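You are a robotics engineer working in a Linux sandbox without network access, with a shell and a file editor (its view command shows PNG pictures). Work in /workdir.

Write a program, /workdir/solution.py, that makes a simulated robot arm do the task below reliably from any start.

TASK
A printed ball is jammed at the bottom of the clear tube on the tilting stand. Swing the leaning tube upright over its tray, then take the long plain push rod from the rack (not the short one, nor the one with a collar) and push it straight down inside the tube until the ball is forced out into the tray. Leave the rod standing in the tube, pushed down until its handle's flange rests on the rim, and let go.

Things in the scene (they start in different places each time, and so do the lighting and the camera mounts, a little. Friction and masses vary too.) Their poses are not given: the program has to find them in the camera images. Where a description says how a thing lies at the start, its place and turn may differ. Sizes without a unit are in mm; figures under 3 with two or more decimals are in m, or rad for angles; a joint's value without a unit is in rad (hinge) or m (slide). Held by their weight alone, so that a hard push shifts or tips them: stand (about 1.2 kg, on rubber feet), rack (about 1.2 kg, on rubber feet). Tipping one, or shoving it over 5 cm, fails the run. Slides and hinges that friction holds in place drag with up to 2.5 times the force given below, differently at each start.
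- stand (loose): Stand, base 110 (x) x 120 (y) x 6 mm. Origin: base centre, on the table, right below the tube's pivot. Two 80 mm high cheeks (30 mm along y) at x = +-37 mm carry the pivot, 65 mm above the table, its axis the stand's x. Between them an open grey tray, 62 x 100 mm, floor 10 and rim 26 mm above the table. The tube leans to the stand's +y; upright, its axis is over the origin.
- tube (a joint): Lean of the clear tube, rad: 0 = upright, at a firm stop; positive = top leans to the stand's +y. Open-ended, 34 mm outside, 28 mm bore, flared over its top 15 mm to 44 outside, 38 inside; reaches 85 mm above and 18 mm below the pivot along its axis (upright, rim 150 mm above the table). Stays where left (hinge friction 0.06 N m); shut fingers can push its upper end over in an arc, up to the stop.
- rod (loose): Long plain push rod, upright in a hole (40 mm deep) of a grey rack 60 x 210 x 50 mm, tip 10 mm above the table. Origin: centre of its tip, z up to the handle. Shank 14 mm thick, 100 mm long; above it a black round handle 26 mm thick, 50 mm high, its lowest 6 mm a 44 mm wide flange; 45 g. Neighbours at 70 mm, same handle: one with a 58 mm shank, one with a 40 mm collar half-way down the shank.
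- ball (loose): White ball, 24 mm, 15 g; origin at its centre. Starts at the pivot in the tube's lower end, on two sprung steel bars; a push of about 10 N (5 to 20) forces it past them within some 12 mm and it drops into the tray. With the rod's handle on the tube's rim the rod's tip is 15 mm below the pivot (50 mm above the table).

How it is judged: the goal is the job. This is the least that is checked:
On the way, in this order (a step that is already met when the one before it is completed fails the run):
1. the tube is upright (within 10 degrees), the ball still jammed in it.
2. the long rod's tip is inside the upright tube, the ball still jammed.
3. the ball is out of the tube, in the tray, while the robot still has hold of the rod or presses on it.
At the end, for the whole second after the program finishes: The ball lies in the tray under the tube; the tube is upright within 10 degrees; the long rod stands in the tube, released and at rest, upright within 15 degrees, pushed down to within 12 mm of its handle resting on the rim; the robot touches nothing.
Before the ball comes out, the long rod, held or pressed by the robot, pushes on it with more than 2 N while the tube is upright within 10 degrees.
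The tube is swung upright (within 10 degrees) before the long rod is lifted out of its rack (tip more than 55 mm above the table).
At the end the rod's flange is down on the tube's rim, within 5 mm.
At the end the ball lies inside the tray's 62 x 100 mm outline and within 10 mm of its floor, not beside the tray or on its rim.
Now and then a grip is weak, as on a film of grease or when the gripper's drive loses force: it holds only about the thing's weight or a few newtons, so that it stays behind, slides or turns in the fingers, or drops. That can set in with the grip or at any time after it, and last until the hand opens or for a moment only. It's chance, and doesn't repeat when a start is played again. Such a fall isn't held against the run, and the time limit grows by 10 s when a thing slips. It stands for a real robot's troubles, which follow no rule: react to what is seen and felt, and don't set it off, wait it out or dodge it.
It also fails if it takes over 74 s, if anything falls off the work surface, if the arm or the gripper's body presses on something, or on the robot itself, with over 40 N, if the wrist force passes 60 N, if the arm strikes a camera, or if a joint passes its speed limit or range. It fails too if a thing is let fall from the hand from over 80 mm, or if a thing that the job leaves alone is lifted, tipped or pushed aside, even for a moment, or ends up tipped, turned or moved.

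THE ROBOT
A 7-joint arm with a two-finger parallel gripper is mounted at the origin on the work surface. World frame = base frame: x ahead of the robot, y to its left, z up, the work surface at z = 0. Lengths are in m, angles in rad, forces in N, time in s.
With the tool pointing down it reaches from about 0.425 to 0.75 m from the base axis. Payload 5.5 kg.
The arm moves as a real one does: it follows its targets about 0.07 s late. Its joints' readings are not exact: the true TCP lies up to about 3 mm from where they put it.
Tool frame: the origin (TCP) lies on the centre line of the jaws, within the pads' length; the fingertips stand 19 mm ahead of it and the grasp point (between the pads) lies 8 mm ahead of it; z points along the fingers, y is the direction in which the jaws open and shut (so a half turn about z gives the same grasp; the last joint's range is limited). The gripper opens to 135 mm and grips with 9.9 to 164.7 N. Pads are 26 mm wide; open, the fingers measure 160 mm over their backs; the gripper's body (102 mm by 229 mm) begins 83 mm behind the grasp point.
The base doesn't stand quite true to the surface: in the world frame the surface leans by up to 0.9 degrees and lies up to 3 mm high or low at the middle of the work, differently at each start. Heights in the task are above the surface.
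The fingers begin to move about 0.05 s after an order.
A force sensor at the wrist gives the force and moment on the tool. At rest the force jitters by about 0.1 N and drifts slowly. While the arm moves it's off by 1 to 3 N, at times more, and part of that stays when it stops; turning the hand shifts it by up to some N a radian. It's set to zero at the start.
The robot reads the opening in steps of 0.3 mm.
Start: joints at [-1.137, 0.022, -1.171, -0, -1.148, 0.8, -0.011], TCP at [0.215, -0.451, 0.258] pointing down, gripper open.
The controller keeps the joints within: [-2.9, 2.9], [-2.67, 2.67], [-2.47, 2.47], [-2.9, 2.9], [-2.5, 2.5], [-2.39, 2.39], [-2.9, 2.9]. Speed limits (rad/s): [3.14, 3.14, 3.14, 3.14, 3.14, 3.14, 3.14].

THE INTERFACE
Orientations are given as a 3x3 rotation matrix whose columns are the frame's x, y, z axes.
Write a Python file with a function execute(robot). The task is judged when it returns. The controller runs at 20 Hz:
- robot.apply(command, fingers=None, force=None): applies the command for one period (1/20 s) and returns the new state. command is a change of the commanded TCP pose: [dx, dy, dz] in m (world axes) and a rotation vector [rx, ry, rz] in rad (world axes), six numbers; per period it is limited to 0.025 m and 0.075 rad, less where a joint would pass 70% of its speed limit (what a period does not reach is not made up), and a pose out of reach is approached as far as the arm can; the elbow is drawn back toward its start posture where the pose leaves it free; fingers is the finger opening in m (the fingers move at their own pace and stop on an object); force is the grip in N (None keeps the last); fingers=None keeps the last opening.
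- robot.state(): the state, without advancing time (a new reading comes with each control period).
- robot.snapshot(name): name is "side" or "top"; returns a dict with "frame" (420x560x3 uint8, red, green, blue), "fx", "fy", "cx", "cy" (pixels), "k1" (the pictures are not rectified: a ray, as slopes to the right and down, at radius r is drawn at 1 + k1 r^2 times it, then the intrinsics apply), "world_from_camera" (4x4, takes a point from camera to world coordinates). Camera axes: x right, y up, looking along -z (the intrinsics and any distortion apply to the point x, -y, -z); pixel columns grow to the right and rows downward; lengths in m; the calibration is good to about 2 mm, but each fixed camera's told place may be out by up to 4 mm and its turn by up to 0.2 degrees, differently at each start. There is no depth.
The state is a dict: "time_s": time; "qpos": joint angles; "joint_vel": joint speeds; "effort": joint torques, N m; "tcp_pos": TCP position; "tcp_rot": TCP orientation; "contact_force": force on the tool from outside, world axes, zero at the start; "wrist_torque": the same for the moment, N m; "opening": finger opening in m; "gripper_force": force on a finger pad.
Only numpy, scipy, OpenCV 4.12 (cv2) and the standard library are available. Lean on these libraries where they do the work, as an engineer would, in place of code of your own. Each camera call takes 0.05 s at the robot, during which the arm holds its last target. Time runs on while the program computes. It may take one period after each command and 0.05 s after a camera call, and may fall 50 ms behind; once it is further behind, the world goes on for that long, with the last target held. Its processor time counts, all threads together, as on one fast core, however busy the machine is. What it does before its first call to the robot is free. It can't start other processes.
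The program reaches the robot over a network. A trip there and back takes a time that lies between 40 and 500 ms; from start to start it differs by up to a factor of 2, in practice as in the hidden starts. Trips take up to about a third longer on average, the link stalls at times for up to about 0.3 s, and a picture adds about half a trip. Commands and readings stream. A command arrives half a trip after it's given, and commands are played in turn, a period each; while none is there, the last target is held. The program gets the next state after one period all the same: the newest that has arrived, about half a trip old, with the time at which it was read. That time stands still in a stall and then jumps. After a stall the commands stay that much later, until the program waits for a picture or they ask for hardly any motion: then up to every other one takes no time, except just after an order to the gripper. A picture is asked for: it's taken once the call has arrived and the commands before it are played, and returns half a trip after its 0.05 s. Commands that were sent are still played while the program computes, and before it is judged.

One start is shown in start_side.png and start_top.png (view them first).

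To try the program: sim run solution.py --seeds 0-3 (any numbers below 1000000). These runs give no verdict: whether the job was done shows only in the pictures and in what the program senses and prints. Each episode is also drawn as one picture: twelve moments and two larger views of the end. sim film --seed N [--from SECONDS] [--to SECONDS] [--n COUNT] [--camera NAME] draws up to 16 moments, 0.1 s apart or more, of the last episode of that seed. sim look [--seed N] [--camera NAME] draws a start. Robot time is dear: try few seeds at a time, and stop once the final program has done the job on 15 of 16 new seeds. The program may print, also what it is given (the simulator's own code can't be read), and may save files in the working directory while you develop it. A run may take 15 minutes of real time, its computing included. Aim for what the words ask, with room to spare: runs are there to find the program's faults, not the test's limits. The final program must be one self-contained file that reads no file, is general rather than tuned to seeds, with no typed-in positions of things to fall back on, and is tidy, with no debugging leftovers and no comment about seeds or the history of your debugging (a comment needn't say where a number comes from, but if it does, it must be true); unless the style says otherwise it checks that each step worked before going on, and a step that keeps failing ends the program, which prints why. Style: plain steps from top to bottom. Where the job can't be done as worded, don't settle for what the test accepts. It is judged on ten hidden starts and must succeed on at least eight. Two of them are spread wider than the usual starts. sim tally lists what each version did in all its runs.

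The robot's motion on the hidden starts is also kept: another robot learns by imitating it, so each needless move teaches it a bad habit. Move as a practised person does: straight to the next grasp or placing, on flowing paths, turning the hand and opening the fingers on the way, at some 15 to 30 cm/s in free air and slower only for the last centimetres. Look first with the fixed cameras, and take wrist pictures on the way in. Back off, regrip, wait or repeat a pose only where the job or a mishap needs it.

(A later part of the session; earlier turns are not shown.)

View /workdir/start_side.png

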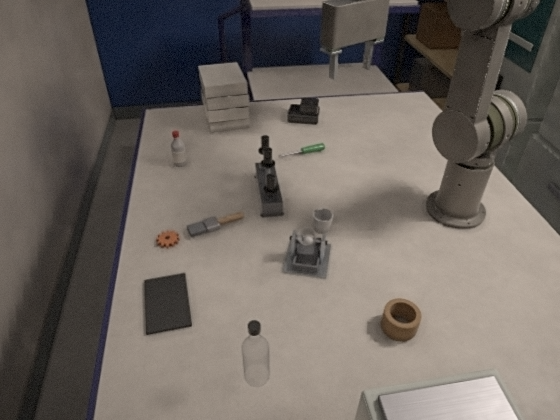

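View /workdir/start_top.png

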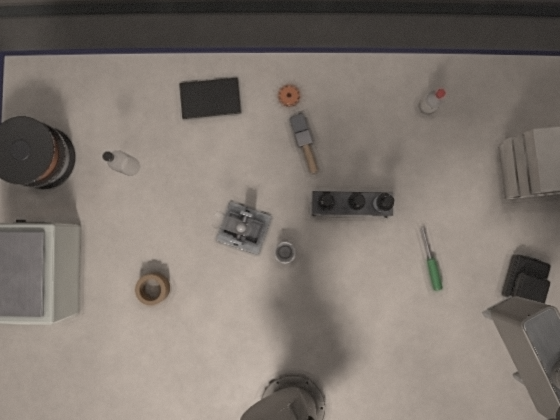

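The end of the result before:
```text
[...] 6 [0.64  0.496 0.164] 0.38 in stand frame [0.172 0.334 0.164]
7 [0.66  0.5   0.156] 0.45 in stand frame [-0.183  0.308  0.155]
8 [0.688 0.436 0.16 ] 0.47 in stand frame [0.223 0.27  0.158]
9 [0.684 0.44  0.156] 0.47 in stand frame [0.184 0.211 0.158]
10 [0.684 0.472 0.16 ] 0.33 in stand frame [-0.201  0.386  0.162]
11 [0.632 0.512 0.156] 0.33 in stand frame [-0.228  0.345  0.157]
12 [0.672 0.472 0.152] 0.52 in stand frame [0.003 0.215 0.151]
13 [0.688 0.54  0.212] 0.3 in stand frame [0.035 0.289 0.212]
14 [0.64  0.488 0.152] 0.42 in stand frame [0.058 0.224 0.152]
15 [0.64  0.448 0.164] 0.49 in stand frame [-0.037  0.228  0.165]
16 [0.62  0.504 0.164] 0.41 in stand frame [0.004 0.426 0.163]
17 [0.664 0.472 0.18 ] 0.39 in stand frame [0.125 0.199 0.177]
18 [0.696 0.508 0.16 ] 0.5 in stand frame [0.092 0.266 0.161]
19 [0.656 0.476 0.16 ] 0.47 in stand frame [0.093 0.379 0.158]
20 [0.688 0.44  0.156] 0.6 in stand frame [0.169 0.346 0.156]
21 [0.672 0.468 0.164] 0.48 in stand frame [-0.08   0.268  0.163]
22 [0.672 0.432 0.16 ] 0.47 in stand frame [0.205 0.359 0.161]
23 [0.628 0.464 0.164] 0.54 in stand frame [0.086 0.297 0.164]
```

```bash
cd /workdir; cat > solution.py <<'E'
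"""Swing the tube upright, fetch the long plain rod and push the jammed ball out into the tray."""
import itertools

import cv2
import numpy as np
from scipy import ndimage, optimize
from scipy.spatial.transform import Rotation

cv2.setNumThreads(1)

MM = 1e-3
PERIOD = 0.05
UP = np.array([0.0, 0.0, 1.0])

PIVOT = 65 * MM         # pivot above the table
TUBE_TOP = 85 * MM      # rim above the pivot
RIM_RADIUS = 22 * MM
RIM = PIVOT + TUBE_TOP
SHANK = 100 * MM
FINGERTIP = 19 * MM     # fingertips ahead of the TCP
PAD_HALF = 13 * MM
HOLD = 134 * MM         # TCP above the tip of the held rod
CARRY = 190 * MM        # height at which fingertips or the rod's tip clear the rods and the tube
GRIP = 40.0
AJAR = 56 * MM


class Failure(Exception):
    """A step did not work and cannot be put right."""


def unit(v):
    return v / np.linalg.norm(v, axis=-1, keepdims=True)


def turn_z(angle):
    c, s = np.cos(angle), np.sin(angle)
    return np.array([[c, -s, 0], [s, c, 0], [0, 0, 1]])


def grid(radius, step):
    ticks = np.arange(-radius, radius + step / 2, step)
    return np.stack(np.meshgrid(ticks, ticks), -1).reshape(-1, 2)


# ---------------------------------------------------------------- shapes, in mm in a thing's own frame

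def line(a, b):
    return np.linspace(a, b, max(2, int(np.linalg.norm(b - a) / 4)) + 1)


def circle(centre, axis, radius, pieces):
    u = unit(np.cross(axis, np.eye(3)[np.argmin(abs(axis))]))
    v = np.cross(axis, u)
    count = max(2, int(1.6 * radius / pieces)) + 1
    arcs = [np.linspace(k, k + 1, count)[:, None] * 2 * np.pi / pieces for k in range(pieces)]
    return [centre + radius * (u * np.cos(a) + v * np.sin(a)) for a in arcs]


class Box:
    def __init__(self, x, y, z):
        self.low, self.high = np.sort([x, y, z]).T.astype(float)

    def holds(self, p):
        return ((p > self.low + 0.3) & (p < self.high - 0.3)).all(-1)

    def edges(self, eye):
        corners = np.array(list(itertools.product(*zip(self.low, self.high))))
        return [line(a, b) for a, b in itertools.combinations(corners, 2) if (a != b).sum() == 1]


class Cylinder:
    def __init__(self, a, b, width):
        self.a, self.b, self.radius = np.array(a, float), np.array(b, float), width / 2
        self.axis, self.length = unit(self.b - self.a), np.linalg.norm(self.b - self.a)

    def holds(self, p):
        d = p - self.a
        h = d @ self.axis
        return (h > 0.3) & (h < self.length - 0.3) & ((d * d).sum(-1) - h * h < (self.radius - 0.5) ** 2)

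    def edges(self, eye):
        side = self.radius * unit(np.cross(self.axis, eye - self.a))
        return ([line(self.a + side, self.b + side), line(self.a - side, self.b - side)]
                + circle(self.a, self.axis, self.radius, 4) + circle(self.b, self.axis, self.radius, 4))


class Sphere:
    def __init__(self, centre, width):
        self.centre, self.radius = np.array(centre, float), width / 2

    def holds(self, p):
        return ((p - self.centre) ** 2).sum(-1) < (self.radius - 0.5) ** 2

    def edges(self, eye):
        return circle(self.centre, unit(eye - self.centre), self.radius, 1)


def in_sight(points, eye, solids):
    """Which of the points no solid hides from the eye."""
    rays = points[:, None] + unit(eye - points)[:, None] * (np.linspace(1.3, 12, 22) ** 2)[:, None]
    return ~np.any([solid.holds(rays).any(1) for solid in solids], 0)


def rod_shape(tip, axis=UP, shank=100):
    def at(height):
        return np.add(tip, height * axis)
    return [Cylinder(at(0), at(shank), 14), Cylinder(at(shank), at(shank + 6), 44),
            Cylinder(at(shank + 6), at(shank + 50), 26)]


def rack_shape(short_slot):
    rods = [rod_shape((0, y, 10), shank=58 if y == short_slot else 100) for y in SLOTS]
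    return RACK_BLOCK + sum(rods, [])


SLOTS = (-70, 0, 70)
RACK_BLOCK = [Box((-30, 30), (-105, 105), (0, 50))]
STAND_SHAPE = [Box((-55, 55), (-60, 60), (0, 6)), Box((-31, 31), (-50, 50), (6, 26)),
               Box((34, 40), (-15, 15), (6, 80)), Box((-34, -40), (-15, 15), (6, 80)),
               Cylinder((40, 0, 65), (44, 0, 65), 12), Cylinder((-40, 0, 65), (-44, 0, 65), 12),
               Sphere((0, 0, 65), 24)]


# ---------------------------------------------------------------- seeing

class View:
    """One picture as log brightness, with its camera model."""

    def __init__(self, shot):
        self.shot = shot
        self.axes, self.eye = shot["world_from_camera"][:3, :3], shot["world_from_camera"][:3, 3]
        grey = cv2.cvtColor(shot["frame"].astype(np.float32), cv2.COLOR_RGB2GRAY)
        self.shade = np.log(cv2.GaussianBlur(grey, (0, 0), 0.6) + 12)
        dx, dy = (cv2.Scharr(self.shade, cv2.CV_32F, *order) / 32 for order in ((1, 0), (0, 1)))
        self.slope = np.dstack([dx, dy]) / np.sqrt(np.hypot(dx, dy) + 0.03)[..., None]

    def project(self, points):
        shot, q = self.shot, (points - self.eye) @ self.axes
        x, y = -q[..., 0] / q[..., 2], q[..., 1] / q[..., 2]
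        k = 1 + shot["k1"] * (x * x + y * y)
        return np.stack([shot["cx"] + shot["fx"] * k * x, shot["cy"] + shot["fy"] * k * y], -1)


def sample(image, pixels):
    return cv2.remap(image, pixels.astype(np.float32), None, cv2.INTER_LINEAR, borderMode=cv2.BORDER_REPLICATE)


class Placing:
    """Where a thing stands, and the pixel shift left over in each view (the cameras' own errors)."""

    def __init__(self, origin, yaw, shifts=((0, 0), (0, 0))):
        self.origin, self.yaw, self.shifts = np.array(origin, float), yaw, np.array(shifts, float)
        self.axes = turn_z(yaw)

    def world(self, points):
        return self.origin + np.multiply(points, MM) @ self.axes.T

    def local(self, point):
        return (point - self.origin) @ self.axes / MM

    def shades(self, views, k, points):
        return sample(views[k].shade, views[k].project(self.world(points))[None] + self.shifts[k])[0]


class Outline:
    """The edges of some solids that one camera can see."""

    def __init__(self, view, solids, placing):
        eye = placing.local(view.eye)
        curves = [curve for solid in solids for curve in solid.edges(eye)]
        starts, ends = np.vstack([c[:-1] for c in curves]), np.vstack([c[1:] for c in curves])
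        edge = np.repeat(np.arange(len(curves)), [len(c) - 1 for c in curves])
        seen = in_sight((starts + ends) / 2, eye, solids)
        self.view, self.starts, self.ends = view, starts[seen], ends[seen]
        self.members = (edge[seen, None] == np.unique(edge[seen])).astype(float)

    def best_shift(self, placing, shifts):
        """The highest summed contrast across the edges, and the pixel shift that gives it."""
        a, b = (self.view.project(placing.world(p)) for p in (self.starts, self.ends))
        slope = sample(self.view.slope, (a + b) / 2 + shifts[:, None])
        across = slope[..., 0] * (b - a)[:, 1] - slope[..., 1] * (b - a)[:, 0]
        scores = abs(across @ self.members).sum(1)
        return scores.max(), shifts[scores.argmax()]


def align(views, solids, guess, turns, radii, step):
    """Search turns and pixel shifts around a guess; returns the best score and placing."""
    outlines = [Outline(view, solids, guess) for view in views]
    tried = []
    for turn in turns:
        turned = Placing(guess.origin, guess.yaw + turn)
        scores, shifts = zip(*(outline.best_shift(turned, shift + grid(radius, step))
                               for outline, shift, radius in zip(outlines, guess.shifts, radii)))
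        tried.append((sum(scores), Placing(guess.origin, turned.yaw, shifts)))
    return max(tried, key=lambda t: t[0])


def refine(views, solids, guess):
    """Align finely, then move the thing to where both views and the table's height agree best."""
    _, fit = align(views, solids, guess, np.linspace(-0.08, 0.08, 17), (1, 1), 0.5)
    score, fit = align(views, solids, fit, [0], (0.5, 0.5), 0.1)

    def pixels(origin):
        return np.array([view.project(origin + PIVOT * UP) for view in views])
    seen = pixels(fit.origin) + fit.shifts
    origin = optimize.least_squares(lambda p: np.append((pixels(p) - seen) / 1.2, p[2] / (2.5 * MM)),
                                    fit.origin, x_scale=MM).x
    return score, Placing(origin, fit.yaw, seen - pixels(origin))


CELL = 4 * MM
PLAN = np.dstack(np.meshgrid(np.arange(0.25, 0.85, CELL), np.arange(-0.5, 0.5, CELL), [0.0]))


def plan_view(view, height):
    """The picture as a map of the work area at the given height."""
    return sample(view.shade, view.project(PLAN + height * UP))


def patch(cells, yaw=0.0):
    """Coordinates (mm) of a square piece of the map, in a frame turned by yaw."""
    points = grid(cells, 1) * CELL / MM @ turn_z(yaw)[:2, :2]
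    return points.T.reshape(2, 2 * cells + 1, 2 * cells + 1)


def peaks(score, count):
    cells = np.argwhere(score == ndimage.maximum_filter(score, 9))
    return sorted(map(tuple, cells), key=lambda cell: -score[cell])[:count]


def find_stand(views):
    """Try the stand's shape around the spots that look most like a white ball on a dark ground."""
    plan = plan_view(views[0], PIVOT)
    x, y = patch(7)
    sector = np.floor(np.arctan2(y, x) * 3 / np.pi) % 6
    ring = [(np.hypot(x, y) > 15) & (np.hypot(x, y) < 28) & (sector == k) for k in range(6)]
    ball = cv2.blur(plan, (3, 3)) - np.max([cv2.filter2D(plan, -1, r / r.sum()) for r in ring], 0)
    tried = [align(views, STAND_SHAPE, Placing(PLAN[cell], yaw), np.linspace(-0.35, 0.35, 8), (1, 3), 1)
             for cell in peaks(ball, 3) for yaw in np.arange(-3, 4, 2) * np.pi / 8]
    score, stand = refine(views, STAND_SHAPE, max(tried, key=lambda t: t[0])[1])
    if score < 130:
        raise Failure("the stand is not to be seen")
    return stand


def tube_evidence(views, k, stand, lean, table):
    """The clear tube shows as a dark outline on the table and, from the side, as a haze on the stand."""
    pivot, axis = PIVOT / MM * UP, np.array([0, np.sin(lean), np.cos(lean)])
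    sight = unit(stand.local(views[k].eye) - pivot)
    side = unit(np.cross(axis, sight))
    along = np.arange(14, 85, 2.0)[:, None]
    radius = np.interp(along, [70, 85], [17, 22])
    angle = np.linspace(0, np.pi, 22)[:, None]
    far = -np.sign(axis @ sight) * unit(sight - (axis @ sight) * axis)
    border = pivot + np.vstack([along * axis + radius * side, along * axis - radius * side,
                                85 * axis + 22 * (side * np.cos(angle) + far * np.sin(angle))])
    beyond = unit(axis - (axis @ sight) * sight)
    outward = np.vstack([np.tile(side, (len(along), 1)), np.tile(-side, (len(along), 1)),
                         unit(side * np.cos(angle) * abs(axis @ sight) + beyond * np.sin(angle))])
    inside, wall, outside = (stand.shades(views, k, border + d * outward) for d in (-6, -1.2, 3.5))
    dark = np.clip((table - outside - 0.15) / 0.3, 0, 1)
    haze = np.clip((inside + wall) / 2 - outside, -0.12, 0.12) @ dark
    ridge = np.clip(np.minimum(inside, outside) - wall + 0.008, -0.015, 0.04) @ (1 - dark)
    return 4 * ridge + (haze if k else 0)


def find_lean(views, stand):
    """The tube's lean toward the fitted frame's +y; the stand itself looks the same turned half round."""
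    around = np.insert(grid(120, 15), 2, 0, axis=1)
    tables = [np.percentile(stand.shades(views, k, around), 65) for k in (0, 1)]
    leans = np.outer([1, -1], np.arange(0.3, 1.11, 0.04)).ravel()
    return max(leans, key=lambda lean: sum(tube_evidence(views, k, stand, lean, tables[k]) for k in (0, 1)))


def find_rack(views):
    """Find the row of three dark handles, fit the rack, and tell the short rod by its height."""
    plan = plan_view(views[0], 75 * MM)
    yaws = np.arange(24) * np.pi / 24
    rows = []
    for yaw in yaws:
        x, y = patch(26, yaw)
        handle = np.hypot(x, y) < 18
        flanks = [(abs(x - side) < 8) & (abs(y) < 30) for side in (-46, 46)]
        spot = np.min([cv2.filter2D(plan, -1, f / f.sum() - handle / handle.sum()) for f in flanks], 0)
        pitch = turn_z(yaw)[1::-1, 1] * MM / CELL
        rows.append(np.min([ndimage.shift(spot, slot * pitch, order=0) for slot in SLOTS], 0))
    rows = np.array(rows)
    cell = peaks(rows.max(0), 1)[0]
    guess = Placing(PLAN[cell], yaws[rows[:, cell[0], cell[1]].argmax()])
    _, guess = align(views, RACK_BLOCK, guess, np.linspace(-0.18, 0.18, 9), (6, 6), 1)
    _, guess = refine(views, RACK_BLOCK, guess)
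    short = max(SLOTS, key=lambda slot: align(views, rack_shape(slot), guess, [0], (1, 1), 0.5)[0])
    score, rack = refine(views, rack_shape(short), guess)
    if score < 180:
        raise Failure("the rack is not to be seen")
    return rack, short


def collar_evidence(views, rack, short, slot):
    """How much brighter than the rack's top it is where a collar on this rod would show."""
    flat = grid(28, 2)
    radius = np.hypot(*flat.T)
    collar = np.insert(flat[(radius > 9) & (radius < 19)] + [0, slot], 2, 63, axis=1)
    around = np.insert(flat[(radius > 23) & (radius < 28)] + [0, slot], 2, 51, axis=1)
    evidence = 0.0
    for k, view in enumerate(views):
        seen = [p[in_sight(p, rack.local(view.eye), rack_shape(short))] for p in (collar, around)]
        if len(seen[0]) and len(seen[1]):
            contrast = rack.shades(views, k, seen[0]).mean() - np.median(rack.shades(views, k, seen[1]))
            evidence += contrast * len(seen[0]) / (len(seen[0]) + 20)
    return evidence


def find_long_rod(views):
    """The tip of the long plain rod."""
    rack, short = find_rack(views)
    slot = min((s for s in SLOTS if s != short), key=lambda s: collar_evidence(views, rack, short, s))
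    return rack.world((0, slot, 10))


# ---------------------------------------------------------------- moving

def rounded(points, radii):
    """A dense path through the points, its corners rounded; also the leg each of its points lies on."""
    path, legs = [points[:1]], [[0]]
    t = np.linspace(0, 1, 41)[1:, None]
    for k, (before, corner, after) in enumerate(zip(points, points[1:], [*points[2:], None])):
        here = path[-1][-1]
        if after is None:
            pieces = [(here + t * (corner - here), k)]
        else:
            a, b = (corner + (p - corner) * min(share, radii[k] / max(np.linalg.norm(p - corner), 1e-9))
                    for p, share in ((here, 1.0), (after, 0.7)))
            bend = (1 - t) ** 2 * a + 2 * t * (1 - t) * corner + t ** 2 * b
            pieces = [(here + t * (a - here), k), (bend[:20], k), (bend[20:], k + 1)]
        path += [piece for piece, _ in pieces]
        legs += [[leg] * len(piece) for piece, leg in pieces]
    path, legs = np.vstack(path), np.concatenate(legs)
    keep = np.append(True, np.linalg.norm(np.diff(path, axis=0), axis=1) > 1e-7)
    return path[keep], legs[keep]


def timetable(path, limits, end_speed, accel=0.8):
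    """The time at which each point of the path is passed, within the speed limits and the acceleration."""
    steps = np.linalg.norm(np.diff(path, axis=0), axis=1)
    bend = np.linalg.norm(np.diff(unit(np.diff(path, axis=0)), axis=0), axis=1) * 2 / (steps[1:] + steps[:-1])
    speed = np.minimum(limits, np.concatenate([[0], np.sqrt(accel / (bend + 1e-6)), [end_speed]]))
    for k in range(len(steps)):
        speed[k + 1] = min(speed[k + 1], np.sqrt(speed[k] ** 2 + 2 * accel * steps[k]))
    for k in reversed(range(len(steps))):
        speed[k] = min(speed[k], np.sqrt(speed[k + 1] ** 2 + 2 * accel * steps[k]))
    return np.append(0, np.cumsum(2 * steps / (speed[1:] + speed[:-1])))


class Arm:
    """Keeps track of the commanded pose and streams smooth paths."""

    def __init__(self, robot):
        self.robot = robot
        self.state = robot.state()
        self.target = self.state["tcp_pos"].copy()
        self.rot = Rotation.from_matrix(self.state["tcp_rot"])

    @property
    def pos(self):
        return self.state["tcp_pos"]

    @property
    def force(self):
        return self.state["contact_force"]

    def look(self):
        return [View(self.robot.snapshot(name)) for name in ("top", "side")]

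    def step(self, target=None, rot=None, fingers=None):
        target = self.target if target is None else target
        rot = self.rot if rot is None else rot
        command = np.append(target - self.target, (rot * self.rot.inv()).as_rotvec())
        self.state = self.robot.apply(command, fingers, GRIP)
        self.target, self.rot = target, rot

    def follow(self, legs, rot=None, turn_by=-1, fingers=None, fingers_from=0, end_speed=0.0, stop=None):
        """Follow legs (end point, speed, corner radius). Returns False if stop() cut the move short."""
        ends, speeds, radii = zip(*legs)
        path, leg = rounded(np.array([self.target, *ends]), radii)
        times = timetable(path, np.array(speeds)[leg], end_speed)
        first = self.rot
        turn = np.zeros(3) if rot is None else (rot * first.inv()).as_rotvec()
        turn_time = times[leg <= turn_by % len(legs)][-1]
        for t in np.linspace(0, times[-1], int(np.ceil(times[-1] / PERIOD)) + 1)[1:]:
            share = (1 - np.cos(np.pi * min(t / turn_time, 1))) / 2
            self.step(np.array([np.interp(t, times, c) for c in path.T]), Rotation.from_rotvec(share * turn) * first,
                      fingers if np.interp(t, times, leg) >= fingers_from else None)
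            if stop and stop():
                return False
        return True


def hand_down(x_axis, near):
    """Hand pointing down with its x along the given line, whichever way round is nearer."""
    x_axis = x_axis if x_axis @ near >= 0 else -x_axis
    return Rotation.from_matrix(np.column_stack([x_axis, np.cross(-UP, x_axis), -UP]))


def at_height(point, z):
    return np.array([point[0], point[1], z])


def round_base(a, b, z, speed):
    """A leg that bends the way from a to b outward, if the straight line passes too near the base."""
    middle = at_height((a + b) / 2, 0)
    least = min(np.hypot(*a[:2]), np.hypot(*b[:2]), 0.47)
    if np.linalg.norm(middle) >= least:
        return []
    return [(at_height(unit(middle) * (2 * least - np.linalg.norm(middle)), z), speed, 1.0)]


def execute(robot):
    arm = Arm(robot)
    views = arm.look()
    stand = find_stand(views)
    lean = find_lean(views, stand)
    tip = find_long_rod(views)
    print(stand.origin, stand.yaw, lean, tip)
    out = stand.axes[:, 1] * np.sign(lean)

    def behind_rim(a, gap=0.0):
        y = TUBE_TOP * np.sin(a) + RIM_RADIUS * np.cos(a) + PAD_HALF + gap
        z = PIVOT + TUBE_TOP * np.cos(a) - RIM_RADIUS * np.sin(a) - 11 * MM + FINGERTIP
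        return stand.origin + y * out + z * UP
    a0 = np.clip(abs(lean) + 0.15, 0.8, 0.95)
    start = behind_rim(a0, 12 * MM)
    over = at_height(start, CARRY + FINGERTIP)
    rot = hand_down(out, arm.rot.as_matrix()[:, 0])
    legs = round_base(arm.target, over, 0.24, 0.3) + [(over, 0.3, 0.06), (start, 0.2, 0.01)]
    n = len(legs)
    legs += [(behind_rim(a), 0.07, 0.01) for a in np.linspace(a0 - 0.1, 0.09, 8)]
    arm.follow(legs, rot, n - 2, 0.0, end_speed=0.01)
    for k in range(24):
        arm.step(arm.target - out * 0.0005)
    for k in range(8):
        arm.step()
    arm.look()
    grasp = tip + HOLD * UP
    back = arm.target + 0.012 * out
    up = at_height(back, CARRY + FINGERTIP)
    arm.follow([(back, 0.1, 0.008), (up, 0.2, 0.03)] + round_base(up, grasp, up[2], 0.3) +
               [(at_height(grasp, up[2] + .01), 0.3, 0.03), (grasp, 0.12, 0)], fingers=AJAR, fingers_from=2)
    for k in range(20):
        arm.step(fingers=0.0)
    hover = stand.origin + (RIM + 0.025 + HOLD) * UP
    z = CARRY + HOLD + 0.01
    arm.follow([(at_height(grasp, z), 0.2, 0.04)] + round_base(grasp, hover, z, .3) + [(at_height(hover, z), 0.28, 0.03), (hover, 0.1, 0)])
    for k in range(4):
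        arm.step()
    arm.look()
    arm.follow([(stand.origin + (0.085 + HOLD) * UP, 0.1, 0), (stand.origin + (0.057 + HOLD) * UP, 0.03, 0)], end_speed=.01)
    for k in range(30):
        arm.step(arm.target - UP * 0.0005)
        if arm.force[2] > 6 and k > 4:
            break
    for k in range(14):
        arm.step(fingers=AJAR)
    arm.follow([(arm.target + 0.07 * UP, 0.2, 0)])
    arm.look()
E
cat > harness.txt <<'E'


_execute = execute
def execute(robot):
    import pickle, time
    log = {'steps': [], 'shots': []}
    class R:
        def state(s): return robot.state()
        def snapshot(s, n):
            r = robot.snapshot(n); log['shots'].append((n, len(log['steps']), r)); return r
        def apply(s, c, fingers=None, force=None):
            r = robot.apply(c, fingers, force); log['steps'].append((np.array(c), fingers, r)); return r
    try:
        _execute(R())
    finally:
        f = 'logs/%d.pkl' % (time.time_ns() // 10**6 % 10**9)
        pickle.dump(log, open(f, 'wb')); print(f)
E
cat > dev.sh <<'E'
cat solution.py $2 harness.txt > dev.py; sim run dev.py --seeds $1
E
mkdir -p logs; bash dev.sh 0-1; ls pics
```

```text
seed 0: ran (20.12 s, 0.45 s of it while the program computed)
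  peaks (forces smoothed over 0.04 s; joint_speed as a share of its limit): {'wrist_N': 20.26, 'joint_speed': 0.37}
  printed:
    [0.55286353 0.06436768 0.00071669] -0.44269908169872413 0.6999999999999997 [ 0.49634411 -0.28518723  0.00953056]
    logs/215162442.pkl
seed 1: ran (19.27 s, 0.45 s of it while the program computed)
  peaks (forces smoothed over 0.04 s; joint_speed as a share of its limit): {'wrist_N': 40.76, 'joint_speed': 0.21}
  printed:
    [5.63748878e-01 1.31226726e-01 1.79482609e-04] 0.40269908169872415 0.5399999999999998 [ 0.58082671 -0.21464752  0.01046202]
    logs/215163126.pkl
seed 0 drawn, picture: /workdir/pics/film_28_0.png
seed 1 drawn, picture: /workdir/pics/film_28_1.png
2 run
film_28_0.png
film_28_1.png
look_1.png
look_2.png
```

View /workdir/pics/film_28_0.png

```bash
cd /workdir; cat > dump.py <<'E'
import pickle,sys,numpy as np
np.set_printoptions(precision=1,suppress=True,linewidth=200,floatmode='fixed',sign=' ')
L=pickle.load(open(sys.argv[1],'rb'));a,b,st=map(int,sys.argv[2:5])
c=np.cumsum([s[0][:3] for s in L['steps']],0)+L['steps'][0][2]['tcp_pos']
print([(n,k) for n,k,_ in L['shots']])
for k in range(a,min(b,len(c)),st):
    s=L['steps'][k][2]
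    print(k,'%.2f'%s['time_s'],c[k]*1e3,s['tcp_pos']*1e3,s['contact_force'],s['wrist_torque']*10,'%.1f %.1f'%(s['opening']*1e3,s['gripper_force']))
E
python3 dump.py logs/215163126.pkl 0 400 2
```

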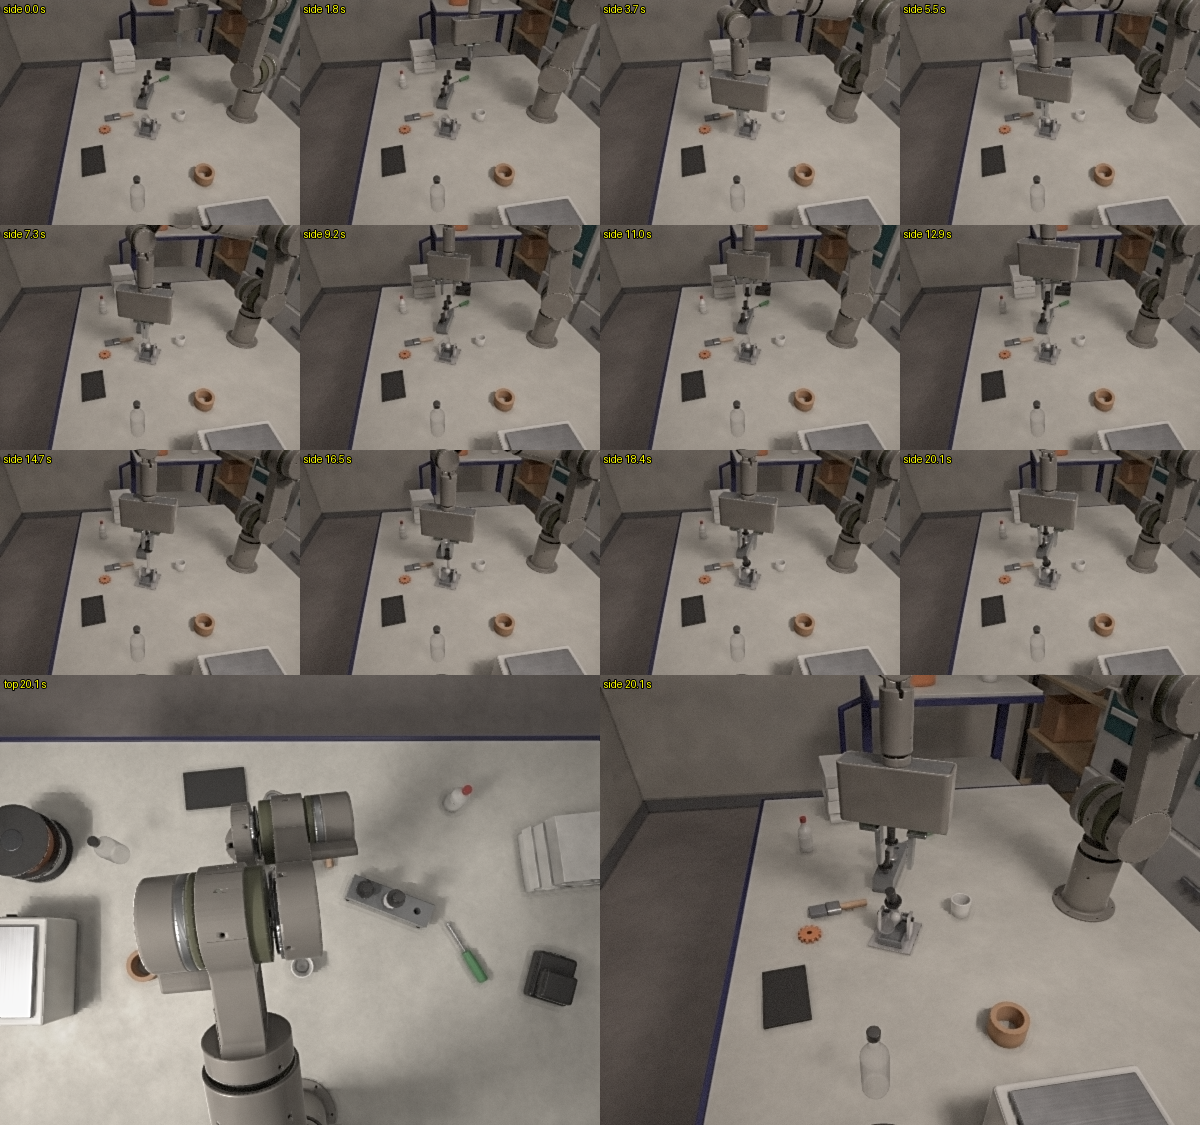

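```text
[('top', 0), ('side', 0), ('top', 118), ('side', 118), ('top', 248), ('side', 248), ('top', 327), ('side', 327)]
0 0.76 [ 218.4 -447.9  256.8] [ 215.0 -451.0  257.0] [-0.1  0.1 -0.1] [-0.1  0.1 -0.0] 135.0 0.0
2 0.86 [ 225.1 -441.7  256.4] [ 216.1 -450.5  257.2] [-1.7 -1.3 -0.7] [-1.4  1.3  0.2] 132.8 0.0
4 0.96 [ 233.6 -433.7  255.9] [ 222.4 -445.6  258.1] [ 1.0 -1.0 -0.2] [-1.3 -0.2 -0.1] 116.3 0.0
6 1.06 [ 250.6 -417.3  255.0] [ 230.2 -438.0  257.4] [-2.8 -2.1  0.8] [-1.6  1.9 -0.0] 96.7 0.0
8 1.16 [ 271.2 -397.0  253.7] [ 244.7 -424.1  256.4] [-2.4 -1.8 -1.8] [-1.0  1.1 -0.0] 76.7 0.0
10 1.26 [ 292.0 -375.5  252.4] [ 264.3 -404.9  255.3] [-0.3  0.7 -0.4] [-0.4  0.3 -0.0] 56.4 0.0
12 1.36 [ 312.4 -353.6  251.1] [ 285.4 -383.5  254.1] [ 1.0 -0.0  0.8] [-0.1  0.1 -0.0] 36.1 0.0
14 1.46 [ 332.2 -331.3  249.7] [ 306.1 -361.7  252.8] [ 1.1  1.6 -1.3] [-0.1 -0.0 -0.1] 16.2 0.0
16 1.56 [ 351.6 -308.5  248.2] [ 326.2 -339.5  251.4] [-0.6  0.3  0.1] [ 0.1  0.1  0.0] 2.2 0.0
18 1.66 [ 370.3 -285.2  246.7] [ 345.8 -316.8  250.0] [-0.8  2.0 -0.9] [-0.1  0.1  0.0] 0.3 0.0
20 1.76 [ 388.5 -261.4  245.2] [ 364.8 -293.6  248.5] [-1.2 -0.3 -0.1] [-0.1  0.0 -0.0] 0.3 0.0
22 1.86 [ 405.9 -237.1  243.6] [ 382.8 -269.7  247.1] [ 0.1  0.8  3.3] [-0.2 -0.1 -0.1] 0.3 0.0
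24 1.96 [ 422.4 -212.3  241.9] [ 399.6 -245.0  246.9] [ 0.4  0.1 -0.4] [-0.2 -0.4  0.0] 0.3 0.0
26 2.06 [ 438.2 -186.8  240.2] [ 414.6 -219.3  246.2] [-1.3  0.5  0.6] [-0.2 -0.0 -0.0] 0.3 0.0
28 2.16 [ 452.9 -160.9  238.4] [ 429.4 -193.7  243.2] [ 1.6  1.2 -0.7] [-0.3 -0.2  0.0] 0.3 0.0
30 2.26 [ 466.7 -134.3  236.6] [ 443.5 -167.8  239.8] [ 2.0  1.2 -0.4] [-0.2 -0.2 -0.0] 0.3 0.0
32 2.36 [ 479.2 -107.2  234.6] [ 457.9 -141.8  237.8] [-0.0  0.2  0.7] [-0.2 -0.2  0.1] 0.3 0.0
34 2.46 [490.6 -79.6 232.6] [ 471.6 -115.4  235.9] [ 0.3 -0.2 -0.1] [-0.2 -0.2  0.1] 0.3 0.0
36 2.56 [500.5 -51.4 230.6] [484.2 -88.3 234.0] [ 0.3  1.2 -1.6] [-0.1 -0.2 -0.1] 0.3 0.0
38 2.66 [508.9 -22.8 228.5] [495.7 -60.5 232.0] [ 0.8  0.2  2.3] [-0.1 -0.1  0.0] 0.3 0.0
40 2.76 [ 515.7    6.3  226.3] [505.6 -32.2 230.0] [-0.6 -0.6  2.5] [-0.2 -0.4  0.1] 0.3 0.0
42 2.86 [ 520.8   35.7  224.0] [512.6  -3.3 227.8] [ 1.3  0.5 -0.9] [-0.1 -0.3 -0.1] 0.3 0.0
44 2.96 [ 524.1   65.4  221.7] [ 518.3   26.0  225.7] [-1.8 -0.8 -0.0] [ 0.0 -0.2 -0.1] 0.3 0.0
46 3.06 [ 525.6   95.2  219.4] [ 522.2   55.6  223.4] [-0.4 -1.3 -1.4] [-0.3 -0.4  0.0] 0.3 0.0
48 3.16 [ 525.4  125.0  217.0] [ 524.2   85.3  221.1] [ 1.4 -0.8  0.0] [-0.0 -0.4  0.0] 0.3 0.0
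50 3.26 [ 525.0  154.8  214.6] [ 524.5  115.1  218.8] [ 0.9  0.9 -1.1] [-0.1  0.1  0.1] 0.3 0.0
52 3.36 [ 524.6  182.8  210.7] [ 524.0  144.9  216.5] [-2.2 -0.4 -0.5] [-0.1 -0.0 -0.0] 0.3 0.0
54 3.46 [ 524.3  202.6  201.3] [ 523.7  173.8  213.6] [-0.2  1.3  1.5] [ 1.4 -0.1 -0.0] 0.3 0.0
56 3.56 [ 524.2  215.7  186.8] [ 522.2  196.1  206.4] [-1.2  1.0 -1.7] [ 1.4  0.4 -0.0] 0.3 0.0
58 3.66 [ 524.1  222.6  168.2] [ 522.0  211.3  196.9] [-0.5  1.0  0.8] [ 0.9  0.3  0.0] 0.3 0.0
60 3.76 [ 524.0  224.4  148.3] [ 524.0  221.1  178.8] [ 1.6  1.5 -0.2] [ 1.2 -0.3  0.1] 0.3 0.0
62 3.86 [ 524.0  224.4  130.8] [ 523.7  224.4  158.0] [-0.6  0.8 -1.1] [ 0.4  0.0 -0.0] 0.3 0.0
64 3.96 [ 524.5  223.3  121.2] [ 523.6  224.6  138.9] [-1.0  0.2 -3.3] [-0.1  0.1 -0.1] 0.3 0.0
66 4.06 [ 526.7  218.2  119.8] [ 523.6  224.6  125.9] [ 0.6  0.7 -1.3] [-0.1  0.1 -0.1] 0.3 0.0
68 4.16 [ 529.2  212.4  122.6] [ 524.5  222.7  121.3] [ 0.0  0.9 -0.7] [ 0.8  0.3 -0.0] 0.3 0.0
70 4.26 [ 531.4  207.2  126.8] [ 527.1  216.7  121.2] [ 0.3 -0.6  0.1] [ 0.1 -0.1  0.1] 0.3 0.0
72 4.36 [ 533.2  203.0  132.0] [ 530.9  211.0  122.8] [ 1.8 -0.1  0.4] [-0.1 -1.1 -0.0] 0.3 0.0
74 4.46 [ 535.1  198.5  137.0] [ 534.0  206.1  128.4] [-0.1  0.1  0.1] [-0.1  0.0 -0.2] 0.3 0.0
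76 4.56 [ 537.1  193.7  141.6] [ 536.3  201.3  134.3] [ 0.7  0.3  0.7] [ 0.3 -0.3 -0.1] 0.3 0.0
78 4.66 [ 539.3  188.5  145.8] [ 537.7  195.3  139.5] [ 0.8 -0.5 -0.1] [-0.1 -0.0 -0.2] 0.3 0.0
80 4.76 [ 541.7  183.1  149.5] [ 539.5  189.9  144.1] [-0.4  1.5  0.4] [ 5.5  2.2 -0.1] 0.3 0.9
82 4.86 [ 544.1  177.3  152.7] [ 541.6  184.9  148.7] [-2.2  6.3  5.3] [13.9  6.3 -0.2] 0.3 3.7
84 4.96 [ 546.5  171.6  155.3] [ 544.0  179.5  152.9] [-5.0  6.4  9.0] [17.2 10.3 -0.5] 0.3 5.9
86 5.06 [ 547.3  169.9  155.9] [ 546.5  173.9  156.7] [-5.9  7.0 12.3] [16.5 12.7 -0.6] 0.3 7.2
88 5.16 [ 547.7  169.0  155.9] [ 547.9  170.6  158.6] [-5.3  6.2 13.8] [15.4 13.5 -0.4] 0.3 7.7
90 5.26 [ 548.1  168.1  155.9] [ 548.3  169.7  159.0] [-6.3  8.3 15.7] [18.0 15.6 -0.5] 0.3 9.1
92 5.36 [ 548.4  167.2  155.9] [ 548.7  168.9  159.3] [-7.0  8.4 18.4] [19.4 17.5 -0.5] 0.3 10.3
94 5.46 [ 548.8  166.2  155.9] [ 549.0  168.1  159.6] [-7.7  9.1 20.6] [20.6 19.3 -0.7] 0.3 11.5
96 5.56 [ 549.2  165.3  155.9] [ 549.4  167.3  160.0] [-7.9  9.6 22.9] [21.8 21.0 -0.7] 0.3 12.6
98 5.66 [ 549.6  164.4  155.9] [ 549.8  166.5  160.3] [-9.1 10.1 24.9] [22.6 22.7 -0.8] 0.3 13.7
100 5.76 [ 550.0  163.5  155.9] [ 550.2  165.6  160.6] [-9.9 10.7 27.1] [23.6 24.1 -0.9] 0.3 14.8
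102 5.86 [ 550.4  162.6  155.9] [ 550.5  164.8  161.0] [-10.2  10.7  29.2] [24.1 25.4 -0.8] 0.3 15.8
104 5.96 [ 550.8  161.6  155.9] [ 550.9  163.9  161.3] [-11.1  11.1  31.0] [24.4 26.8 -1.0] 0.3 16.8
106 6.06 [ 551.2  160.7  155.9] [ 551.3  163.0  161.6] [-11.2  11.0  33.4] [24.7 27.7 -1.0] 0.3 17.7
108 6.16 [ 551.6  159.8  155.9] [ 551.7  162.2  162.0] [-11.4  11.5  34.7] [24.9 28.8 -1.1] 0.3 18.6
110 6.26 [ 551.8  159.3  155.9] [ 552.1  161.3  162.3] [-12.1  11.6  36.8] [24.6 29.6 -1.0] 0.3 19.4
112 6.36 [ 551.8  159.3  155.9] [ 552.5  160.5  162.5] [-12.3  11.2  37.2] [23.9 29.9 -1.0] 0.3 19.7
114 6.46 [ 551.8  159.3  155.9] [ 552.5  160.4  162.6] [-12.5  11.1  37.3] [23.7 29.9 -1.0] 0.3 19.7
116 6.56 [ 551.8  159.3  155.9] [ 552.5  160.4  162.6] [-12.3  10.9  37.3] [23.7 29.9 -0.9] 0.3 19.7
118 6.95 [ 551.4  160.2  155.9] [ 552.5  160.5  162.6] [-12.3  11.1  37.2] [23.7 29.8 -1.1] 0.3 19.7
120 7.05 [ 548.6  166.8  156.6] [ 552.5  160.5  162.6] [-12.3  11.0  37.2] [23.5 29.9 -1.0] 0.3 19.7
122 7.15 [ 547.1  170.3  162.6] [ 551.7  162.4  162.4] [-7.7  3.1 16.2] [ 3.3 18.8 -0.7] 0.3 8.4
124 7.25 [ 547.1  170.4  176.5] [ 549.7  165.9  163.0] [-0.4  0.1 -2.2] [ 0.4  0.4 -0.0] 0.3 0.0
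126 7.35 [ 547.3  167.9  193.9] [ 548.5  166.9  172.8] [-1.6 -0.4 -1.1] [ 0.1  0.2 -0.0] 0.3 0.0
128 7.45 [ 548.0  159.6  204.5] [ 548.2  167.0  189.8] [ 0.9  0.1  2.5] [-0.3 -0.3  0.1] 0.3 0.0
130 7.55 [ 549.3  144.6  209.5] [ 548.2  162.9  201.6] [-0.8  0.6  1.3] [ 1.4  0.0 -0.1] 2.9 0.0
132 7.65 [ 551.4  121.2  210.3] [ 548.6  150.5  205.6] [-0.5  0.7  0.2] [ 1.8 -0.3  0.0] 19.0 0.0
134 7.75 [ 554.0   91.9  211.0] [ 551.5  130.0  209.6] [-1.0 -0.2  2.3] [ 1.5  0.0  0.1] 39.0 0.0
136 7.85 [ 556.6   62.1  211.8] [ 554.0  102.2  212.1] [-1.6  1.8 -0.1] [ 0.3 -0.0  0.1] 53.6 0.0
138 7.95 [ 559.2   32.3  212.6] [ 556.1   72.1  213.0] [ 1.4  0.9  1.2] [ 0.1 -0.0  0.0] 55.8 0.0
140 8.05 [ 561.8    2.6  213.4] [ 558.8   42.2  213.4] [-0.9  1.8 -1.7] [ 0.1 -0.6  0.1] 56.1 0.0
142 8.15 [564.4 -27.2 214.1] [ 560.2   12.3  213.4] [ 1.3 -1.5  0.2] [-0.0 -0.5  0.0] 56.1 0.0
144 8.25 [567.0 -57.0 214.9] [561.5 -17.4 215.1] [-1.3  0.5  0.1] [-0.0 -0.4 -0.1] 56.1 0.0
146 8.35 [569.6 -86.8 215.7] [563.1 -47.0 216.1] [-1.1  0.6 -0.1] [ 0.0 -0.1 -0.1] 56.1 0.0
148 8.45 [ 572.2 -116.6  216.5] [565.9 -76.6 217.1] [ 1.4  0.2 -0.4] [-0.1 -0.1  0.0] 56.1 0.0
150 8.55 [ 574.8 -146.4  217.2] [ 568.5 -106.3  217.9] [-0.7  1.2 -0.5] [-0.0 -0.2 -0.1] 56.1 0.0
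152 8.65 [ 577.3 -174.2  217.9] [ 571.2 -135.9  218.7] [-0.9  0.6 -0.1] [-0.0 -0.1  0.1] 56.1 0.0
154 8.75 [ 579.1 -194.7  217.5] [ 573.7 -164.6  219.4] [ 1.0 -1.2 -0.1] [-1.2 -0.2  0.1] 56.1 0.0
156 8.85 [ 580.2 -207.1  211.4] [ 575.8 -187.8  219.6] [ 0.6 -2.6  1.0] [-1.6 -0.3 -0.1] 56.1 0.0
158 8.95 [ 580.7 -213.1  201.1] [ 577.6 -203.2  215.4] [ 0.1 -1.3  0.2] [-1.7 -0.9  0.0] 56.1 0.0
160 9.05 [ 580.8 -214.6  189.3] [ 577.9 -211.0  209.1] [ 0.4 -0.7  1.0] [-0.7  0.4 -0.0] 56.1 0.0
162 9.15 [ 580.8 -214.6  177.3] [ 580.0 -214.5  197.4] [ 0.3 -0.3  1.1] [-0.7 -0.5  0.1] 56.1 0.0
164 9.25 [ 580.8 -214.6  165.4] [ 580.4 -214.8  183.7] [ 0.8  0.2  0.5] [-0.1 -0.0  0.2] 56.1 0.0
166 9.35 [ 580.8 -214.6  153.4] [ 580.4 -214.8  170.4] [-0.5 -0.8  0.1] [ 0.0 -0.1 -0.2] 56.1 0.0
168 9.45 [ 580.8 -214.6  145.5] [ 580.6 -214.9  158.1] [-0.6  0.9 -0.5] [-0.1  0.1 -0.1] 56.1 0.0
170 9.55 [ 580.8 -214.6  144.5] [ 580.7 -214.9  148.3] [ 0.4  0.7 -0.8] [-0.0 -0.1 -0.1] 56.1 0.0
172 9.65 [ 580.8 -214.6  144.5] [ 580.5 -214.9  144.8] [ 0.1 -0.1 -0.5] [ 0.1  0.1  0.0] 53.6 0.0
174 9.75 [ 580.8 -214.6  144.5] [ 580.7 -214.9  144.8] [ 0.1  0.1  0.4] [ 0.1 -0.1 -0.1] 37.4 0.0
176 9.85 [ 580.8 -214.6  144.5] [ 580.7 -214.9  144.8] [ 0.2  0.0  0.3] [ 0.1 -0.5 -0.2] 25.4 39.8
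178 9.95 [ 580.8 -214.6  144.5] [ 580.7 -214.9  144.8] [ 0.0  0.2  0.2] [ 0.2 -0.4 -0.0] 25.4 39.8
180 10.05 [ 580.8 -214.6  144.5] [ 580.7 -214.9  144.8] [ 0.1  0.3  0.3] [ 0.2 -0.5  0.1] 25.4 39.8
182 10.15 [ 580.8 -214.6  144.5] [ 580.6 -215.1  144.8] [ 0.3  0.2  0.5] [ 1.0 -1.0  0.1] 25.4 39.8
184 10.25 [ 580.8 -214.6  144.5] [ 580.5 -215.4  144.8] [ 0.4  0.4  0.4] [ 1.3 -1.2  0.0] 25.4 39.8
186 10.35 [ 580.8 -214.6  144.5] [ 580.5 -215.4  144.8] [ 0.3  0.4  0.3] [ 1.6 -1.2  0.1] 25.4 39.8
188 10.45 [ 580.8 -214.6  144.5] [ 581.0 -215.6  144.8] [-0.3  0.3  0.3] [ 0.5  1.6  0.0] 25.4 39.8
190 10.55 [ 580.8 -214.6  146.4] [ 581.0 -215.6  144.8] [-0.3  0.3  0.2] [ 0.8  1.8  0.0] 25.4 39.8
192 10.65 [ 580.8 -214.6  153.3] [ 581.0 -215.6  144.8] [-0.4  0.3  0.2] [ 0.8  1.6 -0.1] 25.4 39.8
194 10.75 [ 580.8 -214.6  168.9] [ 582.1 -216.0  147.5] [-4.3  0.1 -6.6] [-0.2 16.2 -0.2] 25.4 39.9
196 10.85 [ 580.8 -214.6  188.6] [ 582.0 -216.0  160.9] [-3.5  1.6 -2.0] [ 0.8  8.1 -0.2] 25.4 39.8
198 10.95 [ 580.8 -214.6  208.4] [ 582.5 -216.1  180.7] [-1.5  1.4 -0.8] [ 1.2  8.8 -0.1] 25.4 39.9
200 11.05 [ 580.8 -214.6  228.1] [ 584.0 -216.7  201.7] [-1.0 -0.3  1.1] [ 0.0 -0.5 -0.0] 25.4 39.8
202 11.15 [ 580.8 -214.6  247.9] [ 584.2 -216.8  221.7] [ 0.7  0.0 -1.2] [ 0.1 -0.1 -0.1] 25.4 39.8
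204 11.25 [ 580.8 -214.6  267.6] [ 583.5 -216.5  241.3] [ 1.1  0.5  0.3] [-0.1 -0.2 -0.0] 25.4 39.8
206 11.35 [ 580.8 -214.6  287.4] [ 581.8 -215.8  260.6] [ 0.3  1.9 -0.5] [ 0.2  0.3  0.1] 25.4 39.8
208 11.45 [ 580.8 -213.4  307.0] [ 581.2 -215.6  280.2] [ 0.1 -0.8 -1.4] [ 0.0 -0.1  0.0] 25.4 39.8
210 11.55 [ 580.4 -206.5  322.0] [ 581.2 -215.6  300.0] [ 0.0 -1.1  1.0] [-0.2 -0.5 -0.1] 25.4 39.8
212 11.65 [ 579.8 -194.1  330.8] [ 580.3 -212.9  317.0] [-0.4 -2.4  0.8] [-1.6 -0.0  0.1] 25.4 39.8
214 11.75 [ 578.8 -174.1  334.0] [ 579.9 -202.7  326.4] [-0.6 -2.0  2.0] [-1.4  0.8 -0.1] 25.4 39.8
216 11.85 [ 577.5 -147.3  334.0] [ 582.1 -185.2  331.4] [ 0.5 -1.8  2.4] [-2.2 -2.1 -0.1] 25.4 39.8
218 11.95 [ 576.1 -119.7  334.0] [ 578.3 -158.7  334.1] [ 0.5 -0.7  1.0] [-0.2  0.7 -0.1] 25.4 39.8
220 12.05 [574.8 -92.0 334.0] [ 577.3 -130.7  334.2] [ 1.8 -0.1 -1.0] [ 0.1 -0.1  0.0] 25.4 39.8
222 12.15 [573.4 -64.4 334.0] [ 576.1 -102.8  334.3] [ 0.2  0.4 -1.4] [-0.0 -0.1 -0.1] 25.4 39.8
224 12.25 [572.0 -36.8 334.0] [574.8 -75.1 334.4] [-0.5  1.1 -0.3] [ 0.1 -0.1  0.0] 25.4 39.8
226 12.35 [570.7  -9.2 334.0] [573.5 -47.4 334.4] [ 1.3 -0.2 -1.5] [-0.1  0.1  0.1] 25.4 39.8
228 12.45 [ 569.3   18.5  334.0] [572.2 -19.7 334.4] [ 0.5  0.2  0.2] [-0.1  0.0  0.1] 25.4 39.8
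230 12.55 [ 568.0   46.1  334.0] [ 570.9    8.0  334.5] [ 1.1  0.3  1.4] [-0.1  0.1 -0.0] 25.4 39.8
232 12.65 [ 566.6   73.7  334.0] [ 569.5   35.7  334.5] [ 0.8 -0.2  0.6] [ 0.1 -0.3 -0.1] 25.4 39.8
234 12.75 [ 565.3   99.4  334.0] [ 567.1   63.3  334.5] [-0.7 -1.6  1.2] [ 0.1 -0.4  0.0] 25.4 39.8
236 12.85 [ 564.4  117.8  332.1] [ 564.4   89.7  334.5] [-0.5  1.1 -0.6] [ 1.2  0.9 -0.0] 25.4 39.8
238 12.95 [ 563.9  127.5  326.7] [ 564.3  110.9  333.8] [ 1.4  2.1  1.1] [ 1.8 -0.7 -0.0] 25.4 39.8
240 13.05 [ 563.8  131.2  317.7] [ 562.6  123.4  332.3] [-0.8  1.5  2.4] [ 1.4  0.2 -0.0] 25.4 39.8
242 13.15 [ 563.8  131.2  310.2] [ 563.2  129.4  323.1] [-0.4  2.1  1.3] [ 1.1  0.1 -0.0] 25.4 39.8
244 13.25 [ 563.8  131.2  309.2] [ 565.4  130.8  310.8] [ 1.4  1.1 -2.2] [ 0.3 -0.4 -0.0] 25.4 39.8
246 13.35 [ 563.8  131.2  309.2] [ 565.5  130.8  307.5] [ 0.5  0.1 -1.3] [ 0.3 -0.2  0.0] 25.4 39.8
248 13.75 [ 563.8  131.2  307.7] [ 564.1  130.6  309.7] [ 0.3 -0.0 -0.4] [ 0.1  0.1 -0.1] 25.4 39.8
250 13.85 [ 563.8  131.2  300.7] [ 564.0  130.9  309.2] [ 0.4  0.3 -0.3] [ 0.2  0.1 -0.0] 25.4 39.8
252 13.95 [ 563.8  131.2  290.8] [ 564.0  131.0  304.2] [-0.6  0.5  0.3] [ 0.1  0.1 -0.0] 25.4 39.8
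254 14.05 [ 563.8  131.2  281.0] [ 563.9  131.0  294.5] [ 0.2 -0.9  0.4] [ 0.1 -0.1 -0.1] 25.4 39.8
256 14.15 [ 563.8  131.2  271.1] [ 563.8  131.0  284.3] [ 1.0  0.1 -0.0] [-0.1  0.2 -0.0] 25.4 39.8
258 14.25 [ 563.8  131.2  261.2] [ 563.8  131.0  274.4] [-0.1  0.0  1.4] [ 2.5  0.2  0.2] 25.4 39.8
260 14.35 [ 563.8  131.2  251.4] [ 563.9  131.0  264.7] [-0.3  1.0  0.4] [ 4.2  0.3 -0.1] 25.4 39.8
262 14.45 [ 563.8  131.2  241.5] [ 563.9  131.0  254.8] [-1.1  2.5 -0.4] [ 4.6  0.3 -0.1] 25.4 39.8
264 14.55 [ 563.8  131.2  231.7] [ 563.9  131.0  245.0] [-0.5  2.1 -0.1] [ 5.0  0.5  0.0] 25.4 39.8
266 14.65 [ 563.8  131.2  222.1] [ 563.9  131.0  235.1] [ 0.0  1.1  0.2] [ 5.0  0.5 -0.0] 25.4 39.8
268 14.75 [ 563.8  131.2  217.4] [ 563.8  131.0  225.4] [ 0.4  1.4 -1.0] [ 4.7  0.4  0.0] 25.4 39.8
270 14.85 [ 563.8  131.2  214.5] [ 563.7  130.9  218.6] [-0.0  1.7 -0.1] [ 4.7  0.3  0.1] 25.4 39.8
272 14.95 [ 563.8  131.2  211.5] [ 563.7  131.0  215.8] [-0.6  1.2 -0.3] [ 4.5  0.5 -0.0] 25.4 39.8
274 15.05 [ 563.8  131.2  208.6] [ 563.8  131.0  213.1] [-0.2  1.6  0.2] [ 4.4  0.8 -0.0] 25.4 39.8
276 15.15 [ 563.8  131.2  205.6] [ 563.9  131.0  210.2] [-0.6  1.0  4.4] [ 4.3  1.5 -0.0] 25.4 39.8
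278 15.25 [ 563.8  131.2  202.7] [ 564.1  131.0  208.0] [-1.0  1.6  7.7] [ 4.0  2.8 -0.1] 25.4 39.8
280 15.35 [ 563.8  131.2  199.7] [ 564.1  131.0  205.0] [-0.5  1.2  6.0] [ 4.4  2.6 -0.1] 25.4 39.8
282 15.45 [ 563.8  131.2  196.7] [ 563.9  131.0  201.7] [-0.8  1.4  2.8] [ 4.4  1.4 -0.1] 25.4 39.8
284 15.55 [ 563.8  131.2  193.8] [ 563.7  130.9  198.2] [-0.6  1.5 -0.1] [ 4.1  0.9  0.0] 25.4 39.8
286 15.65 [ 563.8  131.2  191.2] [ 563.4  130.9  195.0] [-0.5  0.4 -0.7] [ 0.9  0.2  0.1] 25.4 39.9
288 15.75 [ 563.8  131.2  190.2] [ 563.3  130.8  192.1] [-0.2  0.7 -1.4] [ 0.4  0.4  0.1] 25.4 40.0
290 15.85 [ 563.8  131.2  189.2] [ 563.4  130.8  190.7] [-0.3  0.3 -0.4] [ 0.3  0.4 -0.0] 25.4 40.0
292 15.95 [ 563.8  131.2  188.2] [ 563.5  130.9  189.8] [-0.2  0.2 -0.3] [ 0.7  0.5 -0.1] 25.4 40.0
294 16.05 [ 563.8  131.2  187.2] [ 563.5  130.9  188.9] [-0.5  0.2 -0.5] [ 0.8  0.8  0.1] 25.4 40.0
296 16.15 [ 563.8  131.2  186.2] [ 563.6  130.9  187.9] [-0.4  0.4 -0.2] [ 1.3  1.0 -0.0] 25.4 40.0
298 16.25 [ 563.8  131.2  185.2] [ 563.6  130.9  187.0] [-1.0  0.9  3.0] [ 1.8  2.3  0.1] 25.4 40.0
300 16.35 [ 563.8  131.2  184.7] [ 563.7  130.9  186.6] [-1.9 -0.2 11.7] [-2.1  5.0 -0.3] 25.4 40.0
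302 16.45 [ 563.8  131.2  184.7] [ 563.9  130.9  186.3] [ 0.2  0.2 -0.1] [ 0.0 -0.3  0.1] 27.6 0.0
304 16.55 [ 563.8  131.2  184.7] [ 564.0  131.0  185.8] [-0.2  0.1 -0.1] [-0.1 -0.1  0.2] 44.1 0.0
306 16.65 [ 563.8  131.2  184.7] [ 564.0  131.0  185.7] [-0.0  0.1  0.1] [ 0.1  0.1  0.0] 54.5 0.0
308 16.75 [ 563.8  131.2  184.7] [ 564.0  131.0  185.7] [-0.2  0.1  0.2] [-0.1  0.1 -0.1] 55.8 0.0
310 16.85 [ 563.8  131.2  184.7] [ 564.0  131.0  185.7] [-0.1  0.1  0.1] [ 0.0 -0.0  0.0] 56.1 0.0
312 16.95 [ 563.8  131.2  184.7] [ 564.0  131.0  185.7] [-0.2 -0.0  0.1] [-0.1 -0.2 -0.1] 56.1 0.0
314 17.05 [ 563.8  131.2  185.9] [ 564.0  131.0  185.7] [-0.1  0.0  0.1] [-0.0 -0.0 -0.0] 56.1 0.0
316 17.15 [ 563.8  131.2  192.4] [ 564.0  131.0  185.7] [ 0.0  0.1  0.0] [ 0.1  0.0  0.1] 56.1 0.0
318 17.25 [ 563.8  131.2  206.0] [ 564.7  131.1  187.9] [ 0.1  0.1 -2.9] [ 0.2 -0.7  0.0] 56.1 0.0
320 17.35 [ 563.8  131.2  224.3] [ 565.3  131.3  200.7] [-0.2 -0.7 -2.8] [-0.1  0.0 -0.1] 56.1 0.0
322 17.45 [ 563.8  131.2  241.0] [ 565.5  131.3  219.8] [ 0.1  0.2  1.2] [-0.0  0.1 -0.0] 56.1 0.0
324 17.55 [ 563.8  131.2  251.3] [ 565.7  131.4  238.0] [ 0.7  1.0 -0.5] [ 0.1  0.0 -0.0] 56.1 0.0
326 17.65 [ 563.8  131.2  254.7] [ 565.6  131.4  250.7] [-0.4 -0.3  1.3] [-0.2 -0.2 -0.0] 56.1 0.0
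```

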